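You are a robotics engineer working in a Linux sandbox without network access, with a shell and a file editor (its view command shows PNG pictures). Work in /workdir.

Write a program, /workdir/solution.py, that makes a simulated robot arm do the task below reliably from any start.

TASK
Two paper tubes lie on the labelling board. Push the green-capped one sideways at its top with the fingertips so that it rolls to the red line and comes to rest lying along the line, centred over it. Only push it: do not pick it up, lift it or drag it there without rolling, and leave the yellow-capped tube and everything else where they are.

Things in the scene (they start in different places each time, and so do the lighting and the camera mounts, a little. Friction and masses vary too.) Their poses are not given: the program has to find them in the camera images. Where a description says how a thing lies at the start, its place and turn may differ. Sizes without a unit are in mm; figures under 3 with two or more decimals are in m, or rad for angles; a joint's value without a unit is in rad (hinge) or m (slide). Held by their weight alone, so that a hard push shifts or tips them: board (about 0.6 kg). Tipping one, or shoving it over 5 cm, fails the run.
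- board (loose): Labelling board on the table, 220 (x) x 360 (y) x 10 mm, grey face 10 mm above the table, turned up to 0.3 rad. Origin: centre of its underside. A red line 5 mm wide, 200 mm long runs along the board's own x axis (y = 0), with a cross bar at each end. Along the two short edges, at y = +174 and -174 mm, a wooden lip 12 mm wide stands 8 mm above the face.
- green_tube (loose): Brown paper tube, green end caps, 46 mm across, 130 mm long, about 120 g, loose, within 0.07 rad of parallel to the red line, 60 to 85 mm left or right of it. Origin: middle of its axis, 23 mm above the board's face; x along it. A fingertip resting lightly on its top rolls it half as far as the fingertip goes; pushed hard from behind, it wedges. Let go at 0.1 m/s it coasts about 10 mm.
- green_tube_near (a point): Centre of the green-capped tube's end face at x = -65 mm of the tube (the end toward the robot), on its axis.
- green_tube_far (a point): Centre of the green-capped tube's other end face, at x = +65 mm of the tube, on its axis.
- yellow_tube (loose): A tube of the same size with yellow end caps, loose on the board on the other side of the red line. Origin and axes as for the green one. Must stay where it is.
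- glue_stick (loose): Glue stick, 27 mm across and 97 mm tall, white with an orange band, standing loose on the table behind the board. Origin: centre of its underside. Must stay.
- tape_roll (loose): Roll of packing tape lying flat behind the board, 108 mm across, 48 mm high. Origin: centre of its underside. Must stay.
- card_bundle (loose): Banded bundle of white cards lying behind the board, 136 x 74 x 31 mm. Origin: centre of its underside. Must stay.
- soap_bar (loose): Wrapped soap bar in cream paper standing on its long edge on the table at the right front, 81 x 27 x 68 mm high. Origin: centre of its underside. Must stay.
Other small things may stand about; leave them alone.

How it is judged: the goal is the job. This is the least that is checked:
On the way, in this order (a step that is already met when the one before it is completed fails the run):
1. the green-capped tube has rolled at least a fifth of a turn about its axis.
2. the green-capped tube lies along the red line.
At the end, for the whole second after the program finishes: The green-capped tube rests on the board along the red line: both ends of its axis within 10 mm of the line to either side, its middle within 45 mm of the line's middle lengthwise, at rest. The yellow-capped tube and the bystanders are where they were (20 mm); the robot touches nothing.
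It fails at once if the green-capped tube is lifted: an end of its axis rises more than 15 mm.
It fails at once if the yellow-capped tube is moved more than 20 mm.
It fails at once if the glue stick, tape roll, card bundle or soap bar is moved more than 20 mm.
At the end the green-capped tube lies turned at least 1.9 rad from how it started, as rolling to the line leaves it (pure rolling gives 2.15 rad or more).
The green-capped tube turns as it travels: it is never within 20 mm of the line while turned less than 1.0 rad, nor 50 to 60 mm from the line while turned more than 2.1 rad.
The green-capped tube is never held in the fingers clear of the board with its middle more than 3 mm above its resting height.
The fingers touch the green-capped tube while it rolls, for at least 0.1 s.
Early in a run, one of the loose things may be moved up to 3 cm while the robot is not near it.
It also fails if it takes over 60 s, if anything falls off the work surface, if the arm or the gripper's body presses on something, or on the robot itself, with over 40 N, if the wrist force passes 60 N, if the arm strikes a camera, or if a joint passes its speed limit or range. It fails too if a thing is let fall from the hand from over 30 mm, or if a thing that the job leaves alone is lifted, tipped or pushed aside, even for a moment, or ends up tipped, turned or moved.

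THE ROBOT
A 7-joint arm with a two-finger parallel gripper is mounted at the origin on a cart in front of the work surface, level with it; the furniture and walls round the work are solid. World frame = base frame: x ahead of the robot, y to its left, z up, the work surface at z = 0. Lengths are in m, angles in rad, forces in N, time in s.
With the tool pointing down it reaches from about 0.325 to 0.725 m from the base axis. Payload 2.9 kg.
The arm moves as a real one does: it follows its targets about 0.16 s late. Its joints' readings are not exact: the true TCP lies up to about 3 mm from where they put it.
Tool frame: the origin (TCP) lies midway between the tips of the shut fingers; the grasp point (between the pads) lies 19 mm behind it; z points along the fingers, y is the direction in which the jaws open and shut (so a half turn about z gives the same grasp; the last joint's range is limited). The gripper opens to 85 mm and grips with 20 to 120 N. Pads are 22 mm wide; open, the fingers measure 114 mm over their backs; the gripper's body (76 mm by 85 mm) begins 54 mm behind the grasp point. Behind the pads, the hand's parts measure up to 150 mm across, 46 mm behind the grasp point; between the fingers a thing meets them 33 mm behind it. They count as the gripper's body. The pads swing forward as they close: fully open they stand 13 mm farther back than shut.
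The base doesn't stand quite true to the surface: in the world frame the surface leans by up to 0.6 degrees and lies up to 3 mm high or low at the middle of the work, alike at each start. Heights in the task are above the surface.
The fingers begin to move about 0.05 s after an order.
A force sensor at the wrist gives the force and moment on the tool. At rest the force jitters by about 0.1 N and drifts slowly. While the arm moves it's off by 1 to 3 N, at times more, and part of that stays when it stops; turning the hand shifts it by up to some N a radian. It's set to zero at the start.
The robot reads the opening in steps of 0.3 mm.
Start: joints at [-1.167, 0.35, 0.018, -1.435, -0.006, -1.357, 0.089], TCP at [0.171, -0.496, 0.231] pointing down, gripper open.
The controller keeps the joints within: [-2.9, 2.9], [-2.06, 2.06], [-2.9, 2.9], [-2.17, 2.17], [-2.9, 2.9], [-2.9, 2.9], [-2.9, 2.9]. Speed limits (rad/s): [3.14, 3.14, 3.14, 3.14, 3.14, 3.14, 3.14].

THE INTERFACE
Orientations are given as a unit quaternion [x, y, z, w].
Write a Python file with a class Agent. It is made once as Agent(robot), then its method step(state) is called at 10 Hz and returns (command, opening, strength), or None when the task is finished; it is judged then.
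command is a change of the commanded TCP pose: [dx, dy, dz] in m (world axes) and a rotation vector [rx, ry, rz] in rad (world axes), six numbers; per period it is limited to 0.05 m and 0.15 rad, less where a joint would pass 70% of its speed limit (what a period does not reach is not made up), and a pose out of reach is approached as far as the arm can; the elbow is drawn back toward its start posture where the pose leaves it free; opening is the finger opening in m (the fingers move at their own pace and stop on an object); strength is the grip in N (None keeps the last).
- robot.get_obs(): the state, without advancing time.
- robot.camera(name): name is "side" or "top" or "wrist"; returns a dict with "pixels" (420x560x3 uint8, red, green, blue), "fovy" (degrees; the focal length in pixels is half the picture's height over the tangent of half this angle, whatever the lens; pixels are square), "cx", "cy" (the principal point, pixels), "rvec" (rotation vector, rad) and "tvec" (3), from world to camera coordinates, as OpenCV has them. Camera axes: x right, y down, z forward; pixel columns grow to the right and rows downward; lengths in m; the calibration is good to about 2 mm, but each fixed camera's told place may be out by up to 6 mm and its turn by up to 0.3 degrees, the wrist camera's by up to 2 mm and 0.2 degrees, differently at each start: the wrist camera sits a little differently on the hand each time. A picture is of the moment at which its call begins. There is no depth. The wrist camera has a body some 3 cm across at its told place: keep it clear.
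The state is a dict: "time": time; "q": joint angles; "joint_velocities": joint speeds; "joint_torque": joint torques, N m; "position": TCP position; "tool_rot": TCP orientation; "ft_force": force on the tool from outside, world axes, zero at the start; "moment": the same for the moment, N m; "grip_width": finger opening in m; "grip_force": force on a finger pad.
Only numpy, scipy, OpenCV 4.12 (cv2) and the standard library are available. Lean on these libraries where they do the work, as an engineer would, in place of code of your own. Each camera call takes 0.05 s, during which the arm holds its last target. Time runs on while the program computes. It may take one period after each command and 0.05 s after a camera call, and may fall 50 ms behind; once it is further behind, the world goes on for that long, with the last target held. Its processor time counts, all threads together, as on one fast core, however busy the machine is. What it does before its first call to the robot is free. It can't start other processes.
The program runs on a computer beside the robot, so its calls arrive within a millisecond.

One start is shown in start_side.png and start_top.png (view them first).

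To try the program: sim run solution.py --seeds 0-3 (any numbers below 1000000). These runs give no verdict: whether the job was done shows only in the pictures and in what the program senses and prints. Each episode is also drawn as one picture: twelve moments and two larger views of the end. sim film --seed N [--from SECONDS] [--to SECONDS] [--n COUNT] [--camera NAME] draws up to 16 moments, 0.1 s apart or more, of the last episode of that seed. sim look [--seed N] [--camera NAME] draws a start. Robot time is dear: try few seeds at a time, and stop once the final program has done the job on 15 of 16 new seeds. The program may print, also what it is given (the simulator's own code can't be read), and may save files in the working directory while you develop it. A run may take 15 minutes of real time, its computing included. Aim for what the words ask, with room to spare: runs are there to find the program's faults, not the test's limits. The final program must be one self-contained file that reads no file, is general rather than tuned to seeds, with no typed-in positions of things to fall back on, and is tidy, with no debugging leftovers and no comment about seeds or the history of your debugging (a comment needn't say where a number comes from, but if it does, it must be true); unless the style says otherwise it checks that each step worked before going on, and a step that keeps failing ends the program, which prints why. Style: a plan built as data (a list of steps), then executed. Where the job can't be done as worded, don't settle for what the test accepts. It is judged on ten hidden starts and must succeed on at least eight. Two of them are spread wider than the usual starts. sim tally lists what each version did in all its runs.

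View /workdir/start_side.png

View /workdir/start_top.png

```bash
cd /workdir; ls -la; sim --help; sim run --help; sim look --help; sim film --help; python3 -c "import cv2,scipy;print(cv2.__version__,scipy.__version__)"; nproc
```

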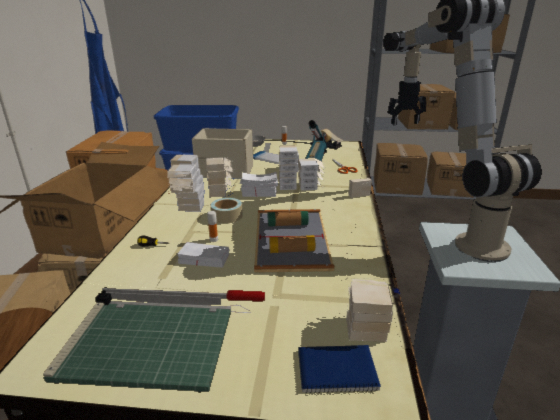

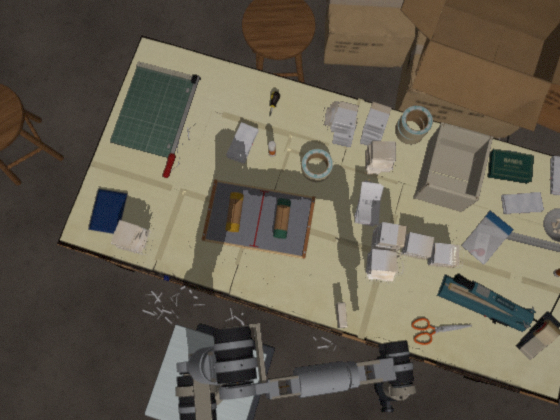

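```text
total 708
drwxr-xr-x  3 agent agent   4096 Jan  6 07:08 .
drwxr-xr-x 23 root  root    4096 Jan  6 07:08 ..
drwxr-xr-x  2 agent agent   4096 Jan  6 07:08 pics
-rw-r--r--  1 agent agent 336156 Jan  1  1970 start_side.png
-rw-r--r--  1 agent agent 369203 Jan  1  1970 start_top.png
usage: sim [-h] {run,look,film,tally} ...

positional arguments:
  {run,look,film,tally}

options:
  -h, --help            show this help message and exit
usage: sim run [-h] [--seeds SEEDS] [--film] program

positional arguments:
  program

options:
  -h, --help     show this help message and exit
  --seeds SEEDS
  --film
usage: sim look [-h] [--seed SEED] [--camera CAMERA]

options:
  -h, --help       show this help message and exit
  --seed SEED
  --camera CAMERA
usage: sim film [-h] [--seed SEED] [--from START] [--to STOP] [--n N]
                [--camera CAMERA]

options:
  -h, --help       show this help message and exit
  --seed SEED
  --from START
  --to STOP
  --n N
  --camera CAMERA
4.12.0 1.16.1
4
```

```bash
cd /workdir; for s in 1 2 3; do sim look --seed $s --camera top; done; sim look --seed 1 --camera wrist; ls pics; sim tally
```

```text
picture: /workdir/pics/look_1.png
picture: /workdir/pics/look_2.png
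picture: /workdir/pics/look_3.png
picture: /workdir/pics/look_4.png
look_1.png
look_2.png
look_3.png
look_4.png
no runs yet
```

```bash
cd /workdir; python3 -c "
import cv2,numpy as np
i=[cv2.imread(f'pics/look_{k}.png') for k in (1,2,3,4)]
print([a.shape for a in i])
cv2.imwrite('m.png',np.vstack([np.hstack(i[:2]),np.hstack(i[2:])]))"
```

View /workdir/m.png

```text
[(420, 560, 3), (420, 560, 3), (420, 560, 3), (420, 560, 3)]
```

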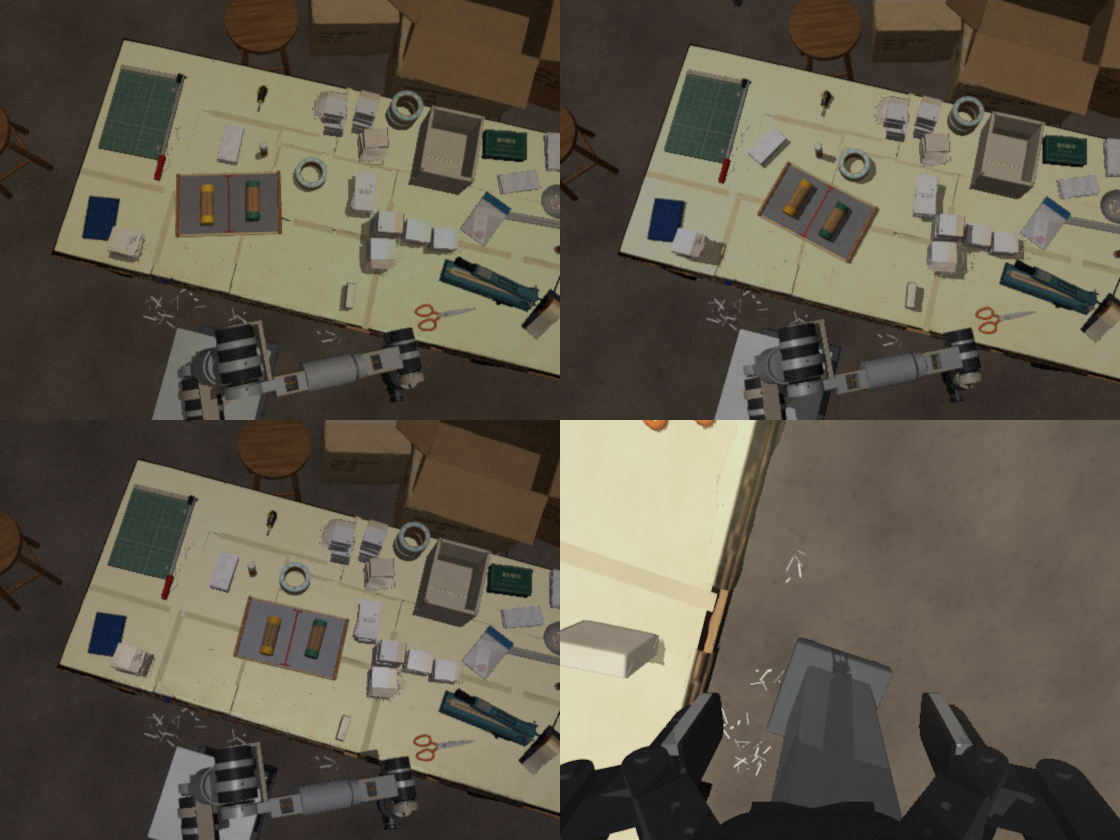

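```bash
cd /workdir; mkdir -p d; cat > explore.py <<'E'
import numpy as np, pickle
from scipy.spatial.transform import Rotation as R
class Agent:
    def __init__(s, robot):
        s.r=robot; s.g=s.run(); s.log=[]
    def snap(s,names):
        for n in names:
            st=s.r.get_obs(); c=s.r.camera(n); s.log.append((n,st,c))
        pickle.dump(s.log,open('d/explore.pkl','wb'))
    def go(s,p,Rt,op):
        n=int(max(np.linalg.norm(p-s.p)/0.02,(Rt*s.R.inv()).magnitude()/0.08))+1
        d=np.r_[(p-s.p)/n,(Rt*s.R.inv()).as_rotvec()/n]
        for i in range(n): yield d,op,20
        s.p=p; s.R=Rt
        for i in range(8):
            yield np.zeros(6),op,20
        print(s.st['time'],s.st['position']-p,(R.from_quat(s.st['tool_rot'])*Rt.inv()).as_rotvec(),s.st['q'],s.st['ft_force'])
    def run(s):
        print(s.st); s.p=np.array(s.st['position']); s.R=R.from_quat(s.st['tool_rot']); print(s.R.as_matrix())
        s.snap(['top','side','wrist'])
        c=s.log[-1][2]; Rc=R.from_rotvec(c['rvec']).inv(); pc=-Rc.apply(c['tvec'])
        print('cam in tool',s.R.inv().apply(pc-s.p),(s.R.inv()*Rc).as_matrix(),c['fovy'],c['cx'],c['cy'])
        x=s.R.as_matrix()[:,0]; sg=np.sign(x[1])
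        X=np.array([0,sg,0.]);Z=np.array([0,0,-1.]); Rt=R.from_matrix(np.c_[X,np.cross(Z,X),Z])
        yield from s.go(np.array([0.33,-0.36,0.27]),Rt,0.0)
        yield from s.go(np.array([0.5,-0.05,0.25]),Rt,0.0)
        s.snap(['wrist','top','side'])
        yield from s.go(np.array([0.5,-0.05,0.15]),Rt,0.0)
        s.snap(['wrist'])
        yield from s.go(np.array([0.5,-0.05,0.09]),Rt,0.0)
        s.snap(['wrist'])
        yield from s.go(np.array([0.5,-0.05,0.09]),Rt,0.05)
        s.snap(['wrist','side'])
    def step(s,st):
        s.st=st
        return next(s.g,None)
E
sim run explore.py --seeds 1
python3 -c "
import pickle,cv2,numpy as np
L=pickle.load(open('d/explore.pkl','rb'))
i=[l[2]['pixels'][...,::-1] for l in L]
for l in L[:2]: print({k:v for k,v in l[2].items() if k!='pixels'})
cv2.imwrite('m.png',np.vstack([np.hstack([i[3],i[6],i[7]]),np.hstack([i[8],i[4],i[9]])]))"
```

View /workdir/m.png

```text
seed 1: ran (9.8 s)
  peaks (forces smoothed over 0.04 s; joint_speed as a share of its limit): {'wrist_N': 2.59, 'joint_speed': 0.23}
  printed:
    {'time': 0.0, 'q': array([-1.16300921,  0.35470602,  0.02222134, -1.43478371, -0.00603586,
           -1.35567268,  0.09077465]), 'joint_velocities': array([-1.05470875e-03,  3.82582109e-05,  9.61027726e-04,  1.29424705e-03,
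            5.16995690e-04,  8.20109786e-04,  3.86485822e-04]), 'joint_torque': array([-5.06529438e-01, -2.34688172e+01, -1.57225060e+00,  1.72238633e+01,
           -2.17979085e+00, -7.49956894e-02,  1.47431925e-02]), 'position': array([ 0.1758618 , -0.49542378,  0.22842121]), 'tool_rot': array([ 0.81630771, -0.57761393, -0.00104955, -0.00166257]), 'ft_force': array([0., 0., 0.]), 'moment': array([ 0.00516926, -0.01182702,  0.00349914]), 'grip_force': 0.0, 'grip_width': 0.085536}
    [[ 3.32722082e-01 -9.43024906e-01  2.07138017e-04]
     [-9.43017926e-01 -3.32718757e-01  3.92680454e-03]
     [-3.63415578e-03 -1.50186945e-03 -9.99992269e-01]]
    cam in tool [ 0.07842505  0.00495457 -0.14277372] [[-3.59398786e-04 -9.52373278e-01 -3.04934436e-01]
     [ 9.99999495e-01 -5.61410334e-05 -1.00326939e-03]
     [ 9.38367620e-04 -3.04934643e-01  9.52372817e-01]] 63.30634263558305 273.15092829138894 208.02521392926482
    2.05 [-0.00480631 -0.00141849  0.00297338] [-0.00569028  0.00314372 -0.00692137] [-0.7854813   0.2337419   0.05296642 -1.4781137  -0.01878816 -1.42862241
      0.84643027] [0.05116323 0.22055345 0.14294859]
    4.65 [-0.00433167 -0.00173155  0.00300137] [-0.00613103  0.00129864 -0.00668947] [-0.14876319  0.25305187  0.17423397 -1.50495228 -0.05034436 -1.38893079
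      1.60671935] [-0.02323034 -0.1420517  -0.0433873 ]
    6.2 [-0.00506125 -0.00094655  0.0024036 ] [-0.00362345  0.00291096 -0.00675701] [-0.0765479   0.33739732  0.08329523 -1.66634661 -0.03425331 -1.14208609
      1.59397917] [-0.23953324  0.26831799  0.13248019]
    7.45 [-0.00514296 -0.00084048  0.00237195] [-0.00355588  0.00287093 -0.00663971] [-0.04062783  0.41332715  0.03798144 -1.73467136 -0.02240646 -0.99683638
      1.5838351 ] [0.0350847  0.0050449  0.17334329]
    8.4 [-0.00428839 -0.00076869  0.00278641] [-0.00357836  0.00109893 -0.00644482] [-0.02500841  0.41701227  0.01796332 -1.72890261 -0.01293172 -0.99685543
      1.57571338] [0.19600233 0.01157699 0.31252622]
seed 1 drawn, picture: /workdir/pics/film_1_1.png
1 run
{'fovy': 40.11200113709184, 'cx': 280.66518397107615, 'cy': 209.76777321814222, 'rvec': array([ 2.32255112, -1.82678371,  0.20288358]), 'tvec': array([-0.21210007,  0.5601206 ,  1.84271656])}
{'fovy': 55.05154724725798, 'cx': 279.6391304110754, 'cy': 212.43714371564178, 'rvec': array([ 0.10708773, -2.6160581 ,  1.62387554]), 'tvec': array([0.59836801, 0.09511112, 1.23699629])}
```

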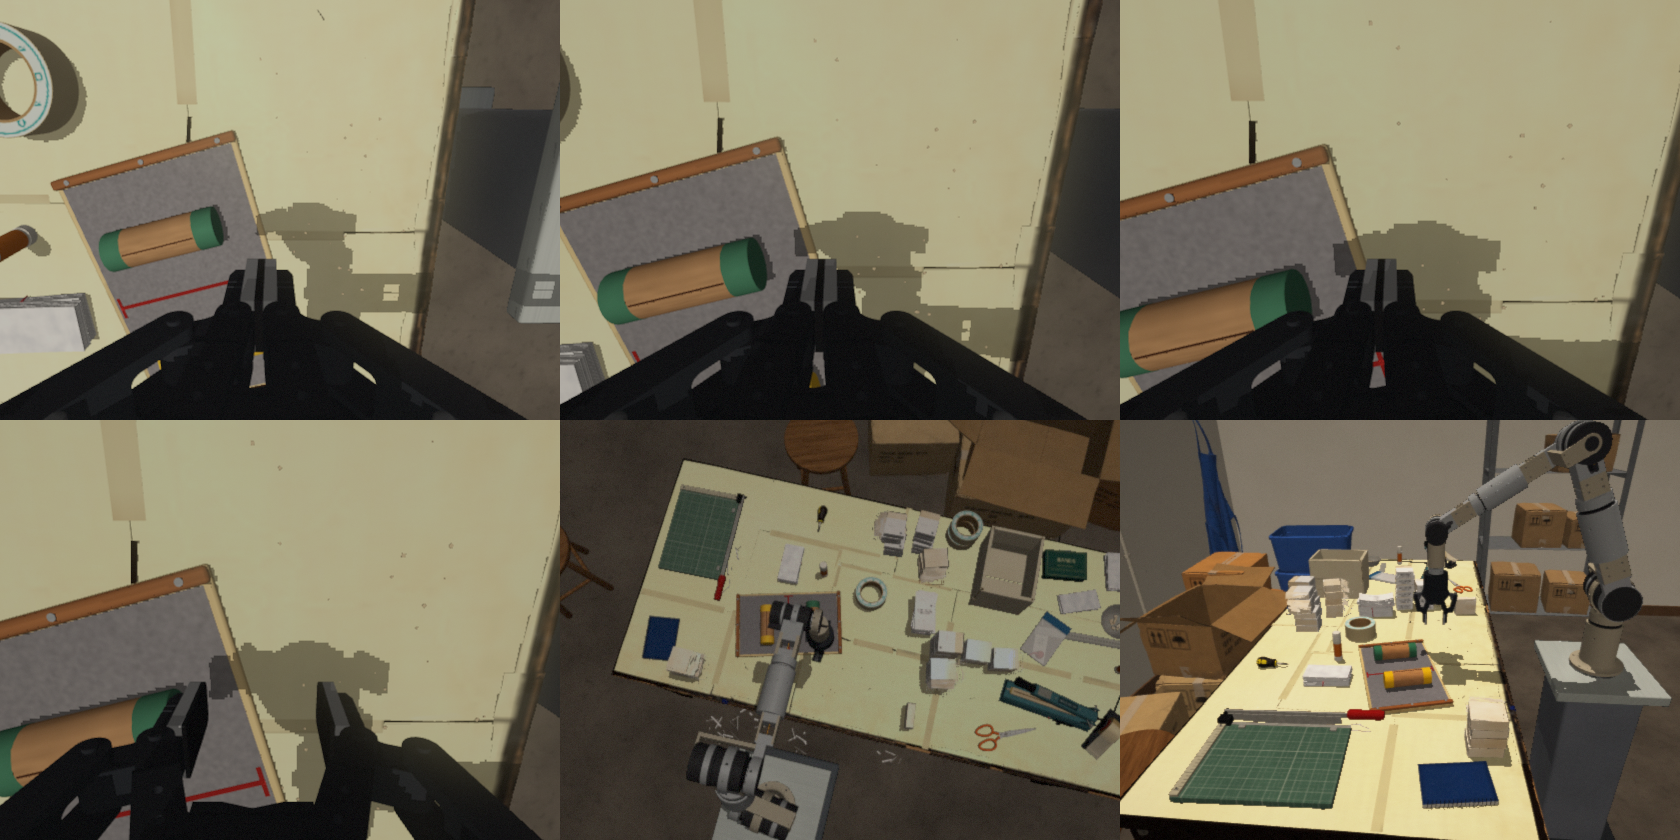

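```bash
cd /workdir; for s in 4 5 6 7 8 9 10 11 12 13 14 15; do sim look --seed $s --camera top >/dev/null; done; python3 -c "
import pickle,cv2,numpy as np
from scipy.spatial.transform import Rotation as R
np.set_printoptions(precision=4,suppress=True)
L=pickle.load(open('d/explore.pkl','rb'))
for n,st,c in L:
  if n=='wrist':
    Rc=R.from_rotvec(c['rvec']).inv(); pc=-Rc.apply(c['tvec']); Rt=R.from_quat(st['tool_rot'])
    print(Rt.inv().apply(pc-st['position']),(Rt.inv()*Rc).as_rotvec(),st['grip_width'])
im=L[6][2]['pixels']; h=cv2.cvtColor(im,cv2.COLOR_RGB2HSV)
for p in [(50,300),(55,280),(175,260),(198,265),(110,280),(100,215),(100,175),(300,100),(75,358)]: print(p,im[p[1],p[0]],h[p[1],p[0]])
a=cv2.resize(im[200:420,0:300,::-1],None,fx=4,fy=4,interpolation=cv2.INTER_NEAREST)
cv2.imwrite('a.png',a)
t=[cv2.resize(cv2.imread(f'pics/look_{k}.png')[120:300,160:400],None,fx=2,fy=2,interpolation=cv2.INTER_NEAREST) for k in range(5,17)]
cv2.imwrite('m.png',np.vstack([np.hstack(t[i:i+4]) for i in (0,4,8)]))
"
```

View /workdir/m.png

View /workdir/a.png

```text
[ 0.0784  0.005  -0.1427] [-0.2426 -0.244   1.5573] 0.085536
[ 0.0784  0.005  -0.1427] [-0.2425 -0.2441  1.5573] 0.0
[ 0.0784  0.005  -0.1427] [-0.2425 -0.2441  1.5573] 0.0
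[ 0.0784  0.005  -0.1427] [-0.2424 -0.2441  1.5572] 0.0
[ 0.0784  0.005  -0.1427] [-0.2425 -0.244   1.5573] 0.049896
(50, 300) [ 58 100  72] [ 70 107 100]
(55, 280) [47 79 58] [ 70 103  79]
(175, 260) [56 94 70] [ 71 103  94]
(198, 265) [21 38 29] [ 74 114  38]
(110, 280) [143 106  70] [ 15 130 143]
(100, 215) [104  98  95] [ 10  22 104]
(100, 175) [127  81  48] [ 13 159 127]
(300, 100) [180 174 139] [ 26  58 180]
(75, 358) [113  49  46] [  1 151 113]
```

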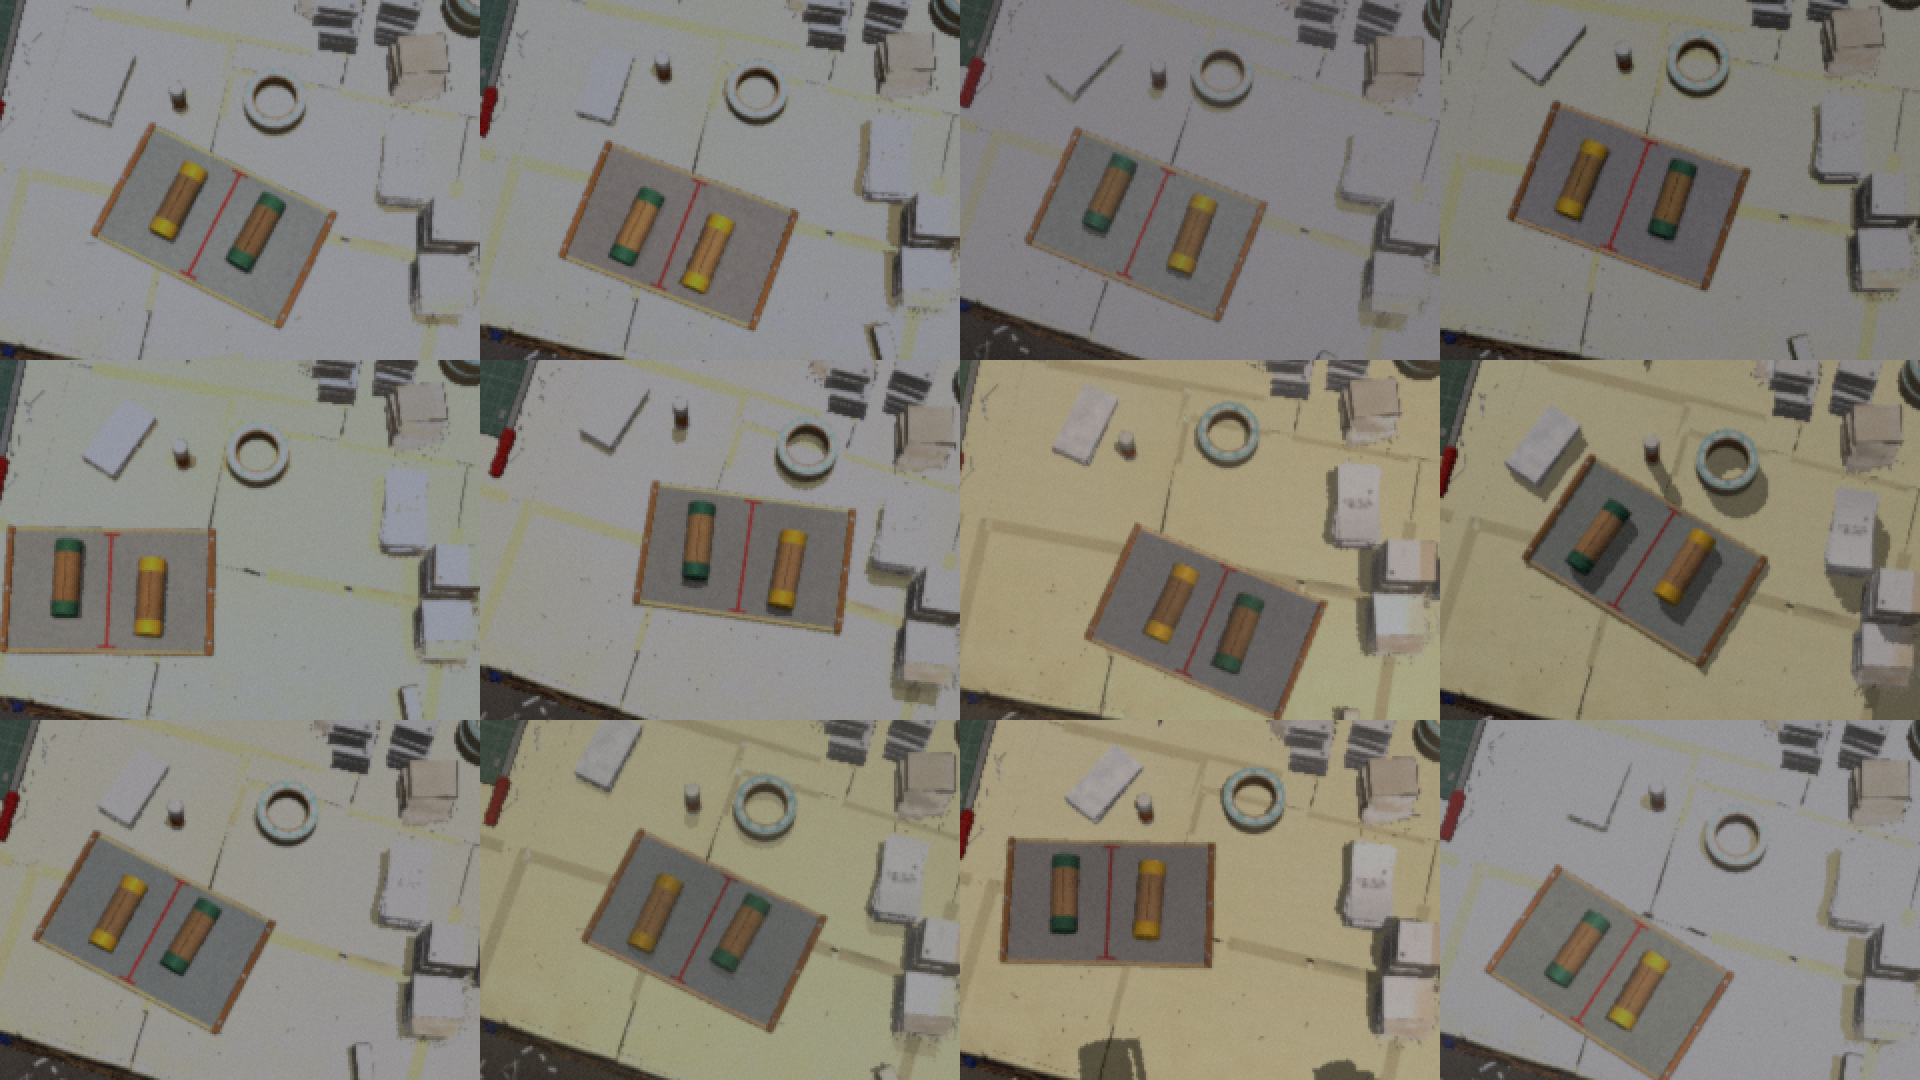

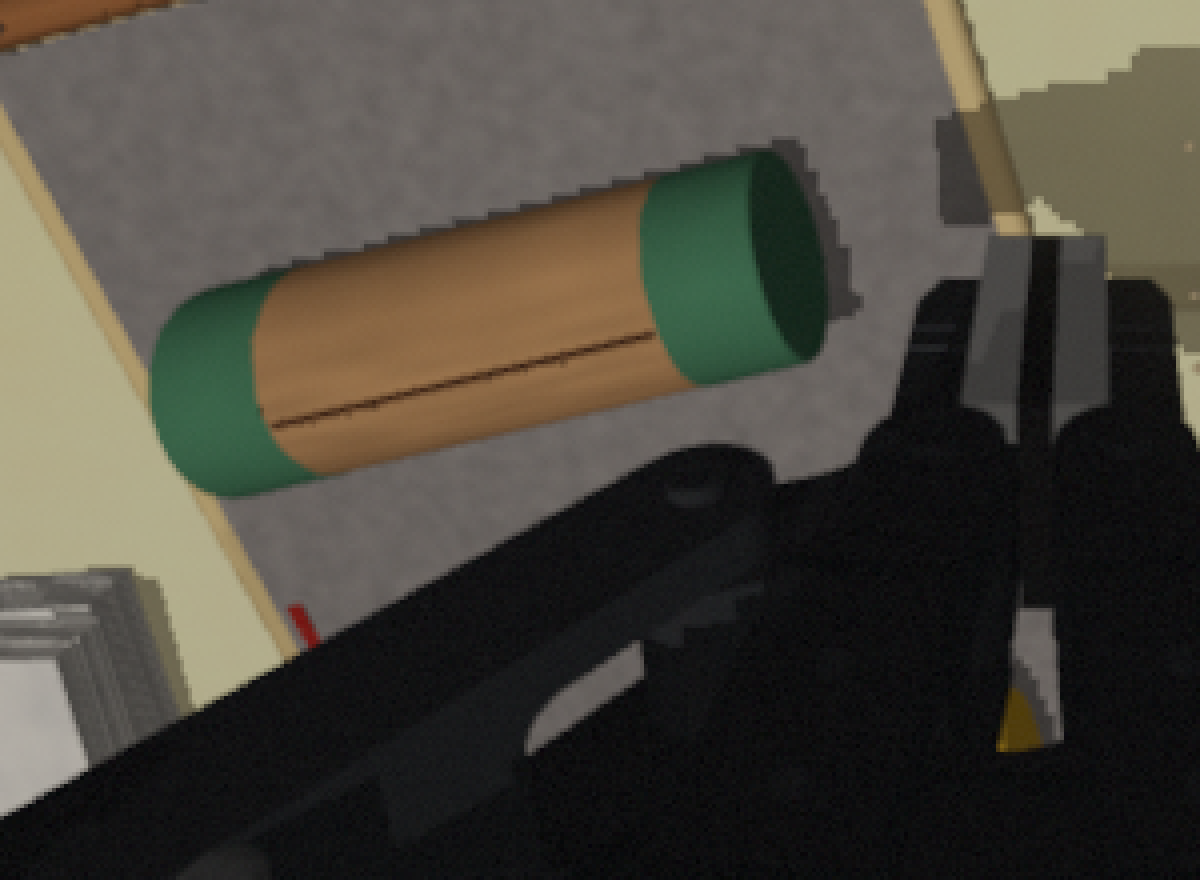

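```bash
cd /workdir; cat > percep.py <<'E'
"""Roll the green-capped tube onto the red line with the fingertips.

The shut fingertips rest lightly on the top of the tube and move sideways, so
that the tube rolls half as far as they go.  The tube also rolls out from under
the fingertips, so the way is covered in short strokes, and before each one the
wrist camera measures the tube against the line.
"""
from collections import deque
from dataclasses import dataclass, field
from itertools import combinations

import cv2
import numpy as np
from scipy.optimize import least_squares
from scipy.spatial.transform import Rotation

UP = np.array([0.0, 0.0, 1.0])

# The scene (m).
BOARD_HEIGHT = 0.010
LINE_LENGTH = 0.200
LINE_WIDTH = 0.005
TUBE_RADIUS = 0.023
TUBE_LENGTH = 0.130
CAP_LENGTH = 0.022


# ---------------------------------------------------------------- perception

@dataclass
class Axis:
    """A level axis, the tube's or the line's: its middle and its heading."""
    centre: np.ndarray
    yaw: float

    @property
    def along(self):
        return np.array([np.cos(self.yaw), np.sin(self.yaw), 0.0])

    @property
    def across(self):
        return np.cross(UP, self.along)


def heading(direction):
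    """Heading of an undirected axis, taken as pointing away from the robot."""
    return (np.arctan2(direction[1], direction[0]) + np.pi / 2) % np.pi - np.pi / 2


class View:
    """One camera picture with its calibration."""

    def __init__(self, shot):
        self.hsv = cv2.cvtColor(shot["pixels"], cv2.COLOR_RGB2HSV)
        self.focal = self.hsv.shape[0] / 2 / np.tan(np.radians(shot["fovy"]) / 2)
        self.principal = np.array([shot["cx"], shot["cy"]])
        self.rotation = Rotation.from_rotvec(np.ravel(shot["rvec"])).as_matrix()
        self.origin = -self.rotation.T @ np.ravel(shot["tvec"])

    def project(self, points):
        local = (points - self.origin) @ self.rotation.T
        return self.focal * local[:, :2] / local[:, 2:] + self.principal

    def on_plane(self, pixels, height):
        """World points at the given height that are seen at the given pixels."""
        rays = np.c_[(pixels - self.principal) / self.focal, np.ones(len(pixels))] @ self.rotation
        return self.origin + rays * ((height - self.origin[2]) / rays[:, 2:])

    def mask(self, hue_from, hue_to, saturation):
        hue, sat, value = cv2.split(self.hsv)
        in_hue = (hue.astype(np.int16) - hue_from) % 180 <= (hue_to - hue_from) % 180
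        return (in_hue & (sat >= saturation) & (value >= 20)).astype(np.uint8)


def rim_points(x, y, z, yaw):
    """Points on the rims of both end faces of a tube."""
    axis = Axis(np.array([x, y, z]), yaw)
    angles = np.linspace(0, 2 * np.pi, 60, endpoint=False)[:, None]
    ring = axis.centre + TUBE_RADIUS * (np.cos(angles) * axis.across + np.sin(angles) * UP)
    half = axis.along * TUBE_LENGTH / 2
    return np.vstack([ring - half, ring + half])


def fit_tube(view, cap_pixels, guess):
    """Fit a cylinder's outline to that of the two caps; gives (axis, misfit in m)."""
    angles = np.linspace(0, 2 * np.pi, 48, endpoint=False)
    directions = np.array([np.cos(angles), np.sin(angles)])
    hull = cv2.convexHull(cap_pixels.astype(np.float32))[:, 0]
    extents = (hull @ directions).max(axis=0)

    def misfit(pose):
        outline = (view.project(rim_points(*pose)) @ directions).max(axis=0)
        return np.r_[outline - extents, (pose[2] - guess.centre[2]) / 0.005]

    fit = least_squares(misfit, np.r_[guess.centre, guess.yaw], loss="soft_l1",
                        x_scale=[0.001, 0.001, 0.001, 0.01], max_nfev=20)
    pixel_size = np.linalg.norm(guess.centre - view.origin) / view.focal
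    return Axis(fit.x[:3], fit.x[3]), np.sqrt(np.mean(fit.fun[:-1] ** 2)) * pixel_size


def find_tube(view):
    """The green-capped tube: two green blobs the size of caps, brown between them."""
    count, labels, stats, centroids = cv2.connectedComponentsWithStats(view.mask(52, 92, 55))
    points = view.on_plane(centroids, BOARD_HEIGHT + TUBE_RADIUS)
    pixel_sizes = np.linalg.norm(points - view.origin, axis=1) / view.focal
    areas = stats[:, cv2.CC_STAT_AREA] * pixel_sizes ** 2 / (2 * TUBE_RADIUS * CAP_LENGTH)
    caps = [i for i in range(1, count) if 0.3 < areas[i] < 3.0]
    brown = view.mask(5, 24, 60)
    fits = []
    for a, b in combinations(caps, 2):
        span = points[b] - points[a]
        if abs(np.linalg.norm(span) - (TUBE_LENGTH - CAP_LENGTH)) > 0.03:
            continue
        columns, rows = np.linspace(centroids[a], centroids[b], 21)[6:15].round().astype(int).T
        if brown[rows, columns].mean() < 0.3:
            continue
        pixels = cv2.findNonZero(((labels == a) | (labels == b)).astype(np.uint8))[:, 0]
        fits.append(fit_tube(view, pixels, Axis((points[a] + points[b]) / 2, heading(span))))
    tube, misfit = min(fits, key=lambda fit: fit[1], default=(None, np.inf))
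    return tube if misfit < max(0.0015, np.median(pixel_sizes[caps or [0]])) else None


def red_points(view, tube):
    """Red points on the board's face round the tube."""
    rows, columns = np.nonzero(view.mask(168, 5, 60))
    points = view.on_plane(np.c_[columns, rows], tube.centre[2] - TUBE_RADIUS)
    offsets = points - tube.centre
    return points[(abs(offsets @ tube.along) < 0.17) & (abs(offsets @ tube.across) < 0.15)]


def find_line(view, tube):
    """The red line, seen in full: the fullest red strip about parallel to the tube."""
    points = red_points(view, tube)
    if len(points) < 20:
        return None
    offsets = ((points - tube.centre)[:, None, :2] * 1000).astype(np.float32)
    normal = tube.yaw + np.pi / 2
    peaks = cv2.HoughLinesPointSet(offsets, 1, 5, -160, 160, 5, normal - 0.4, normal + 0.4, 0.01)
    if peaks is None:
        return None
    _, distance, normal = peaks[0, 0]
    line = Axis(tube.centre, normal - np.pi / 2)
    line.centre = line.centre + line.across * distance / 1000
    for _ in range(3):
        strip = points[abs((points - line.centre) @ line.across) < LINE_WIDTH]
        if len(strip) < 20:
            return None
        dx, dy, _, _ = cv2.fitLine(strip[:, :2].astype(np.float32), cv2.DIST_L2, 0, 0, 0).ravel()
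        line = Axis(strip.mean(axis=0), heading((float(dx), float(dy))))
    first, last = np.percentile((strip - line.centre) @ line.along, [0.5, 99.5])
    if abs(last - first - LINE_LENGTH) > 0.2 * LINE_LENGTH:
        return None
    return Axis(line.centre + line.along * (first + last) / 2, line.yaw)


def track_line(view, tube, line):
    """The known line, shifted sideways onto whatever of it the tube leaves visible."""
    offsets = (red_points(view, tube) - line.centre) @ line.across
    offsets = offsets[abs(offsets) < 1.5 * LINE_WIDTH]
    if len(offsets) < 30:
        return line
    return Axis(line.centre + line.across * np.median(offsets), line.yaw)
E
cat > t.py <<'E'
from percep import *
import pickle,time
np.set_printoptions(precision=4,suppress=True)
L=pickle.load(open('d/explore.pkl','rb'))
def go(c,n):
    t0=time.time(); v=View(c); t=find_tube(v); l=t and find_line(v,t)
    print(n,t,l, l and np.array([(t.centre-l.centre)@l.across,(t.centre-l.centre)@l.along,t.yaw-l.yaw]),round(time.time()-t0,3))
for n,st,c in L: go(c,n)
for k in [1,2,3]+list(range(5,17)):
    c=dict(L[0][2]); c['pixels']=cv2.imread(f'pics/look_{k}.png')[...,::-1].copy(); go(c,k)
E
python3 t.py
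```

```text
top Axis(centre=array([0.6178, 0.0317, 0.001 ]), yaw=np.float64(0.2545790788314682)) Axis(centre=array([ 0.5937,  0.1135, -0.022 ]), yaw=np.float64(0.27447909869073994)) [-0.0852  0.001  -0.0199] 0.012
side Axis(centre=array([ 0.619 , -0.0234,  0.0086]), yaw=np.float64(0.24082172248144323)) Axis(centre=array([ 0.5936,  0.0644, -0.0144]), yaw=np.float64(0.2232601848497644)) [-0.0912  0.0054  0.0176] 0.007
wrist None None None 0.002
wrist Axis(centre=array([0.6206, 0.0234, 0.0267]), yaw=np.float64(0.2535004155689837)) None None 0.007
top None None None 0.002
side Axis(centre=array([ 0.6192, -0.0249,  0.0081]), yaw=np.float64(0.2288239057154898)) Axis(centre=array([ 0.5939,  0.0621, -0.0149]), yaw=np.float64(0.23878080993070294)) [-0.0905  0.004  -0.01  ] 0.01
wrist Axis(centre=array([0.6199, 0.0213, 0.0287]), yaw=np.float64(0.251667636652848)) None None 0.009
wrist None None None 0.007
wrist None None None 0.007
side Axis(centre=array([ 0.6194, -0.026 ,  0.0075]), yaw=np.float64(0.22862675321915363)) Axis(centre=array([ 0.5937,  0.0649, -0.0155]), yaw=np.float64(0.18851636939938032)) [-0.0941  0.0081  0.0401] 0.007
1 Axis(centre=array([0.6178, 0.0317, 0.001 ]), yaw=np.float64(0.2545790788314682)) Axis(centre=array([ 0.5937,  0.1135, -0.022 ]), yaw=np.float64(0.27447909869073994)) [-0.0852  0.001  -0.0199] 0.008
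2 Axis(centre=array([ 0.5752, -0.051 , -0.0497]), yaw=np.float64(-0.292914976235584)) Axis(centre=array([ 0.6007,  0.0149, -0.0727]), yaw=np.float64(-0.2527549895725323)) [-0.0702 -0.0081 -0.0402] 0.009
3 Axis(centre=array([ 0.6133, -0.1935, -0.0312]), yaw=np.float64(-0.03434701655928467)) Axis(centre=array([ 0.6026, -0.1091, -0.0542]), yaw=np.float64(-0.00012108421592471608)) [-0.0844  0.0107 -0.0342] 0.008
5 Axis(centre=array([ 0.5311, -0.1137, -0.0246]), yaw=np.float64(-0.26396687810511815)) Axis(centre=array([ 0.5317, -0.0383, -0.0476]), yaw=np.float64(-0.22694092530582122)) [-0.0736  0.0164 -0.037 ] 0.008
6 Axis(centre=array([ 0.5078,  0.0594, -0.067 ]), yaw=np.float64(-0.19334198370781713)) Axis(centre=array([ 0.5158, -0.0141, -0.09  ]), yaw=np.float64(-0.12702804238301213)) [ 0.0719 -0.0173 -0.0663] 0.008
7 Axis(centre=array([ 0.5695,  0.092 , -0.1002]), yaw=np.float64(-0.1648641261776029)) Axis(centre=array([ 0.5354,  0.016 , -0.1232]), yaw=np.float64(-0.15057908798992292)) [ 0.0803  0.0224 -0.0143] 0.009
8 Axis(centre=array([ 0.5763, -0.0617, -0.0187]), yaw=np.float64(-0.06526989051890746)) Axis(centre=array([ 0.5716,  0.0156, -0.0417]), yaw=np.float64(-0.11058634123098043)) [-0.0763  0.0132  0.0453] 0.008
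9 Axis(centre=array([ 0.4817,  0.2134, -0.0478]), yaw=np.float64(0.2093864306437692)) Axis(centre=array([ 0.4815,  0.1404, -0.0708]), yaw=np.float64(0.21997335198741563)) [ 0.0712  0.0161 -0.0106] 0.008
10 Axis(centre=array([ 0.6098, -0.0271, -0.055 ]), yaw=np.float64(0.15100016574231856)) Axis(centre=array([ 0.6078, -0.1124, -0.078 ]), yaw=np.float64(0.09113256303336215)) [0.0848 0.0097 0.0599] 0.008
11 Axis(centre=array([ 0.4798, -0.168 , -0.0892]), yaw=np.float64(-0.11637720190174856)) Axis(centre=array([ 0.4924, -0.105 , -0.1122]), yaw=np.float64(-0.16330869942370851)) [-0.0642 -0.0022  0.0469] 0.008
12 Axis(centre=array([ 0.5851,  0.0744, -0.0229]), yaw=np.float64(-0.36809325401756987)) Axis(centre=array([ 0.5722, -0.0113, -0.0459]), yaw=np.float64(-0.30996891821104877)) [ 0.0856 -0.0139 -0.0581] 0.007
13 Axis(centre=array([ 0.5361,  0.0037, -0.0478]), yaw=np.float64(-0.2862254782924962)) Axis(centre=array([ 0.5338,  0.0713, -0.0708]), yaw=np.float64(-0.24134675359729574)) [-0.0652  0.0184 -0.0449] 0.008
14 Axis(centre=array([ 0.572 , -0.113 , -0.0485]), yaw=np.float64(-0.2794952697189695)) Axis(centre=array([ 0.5674, -0.0476, -0.0715]), yaw=np.float64(-0.2188174848240203)) [-0.0628  0.0187 -0.0607] 0.008
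15 Axis(centre=array([ 0.5715,  0.1683, -0.0381]), yaw=np.float64(0.25436794139034774)) Axis(centre=array([ 0.5798,  0.0932, -0.0611]), yaw=np.float64(0.20945507720302436)) [0.0752 0.0075 0.0449] 0.007
16 Axis(centre=array([ 0.4939,  0.0897, -0.0544]), yaw=np.float64(-0.3736466919959785)) Axis(centre=array([ 0.4683,  0.0277, -0.0774]), yaw=np.float64(-0.3326777266034968)) [ 0.067  0.004 -0.041] 0.007
```

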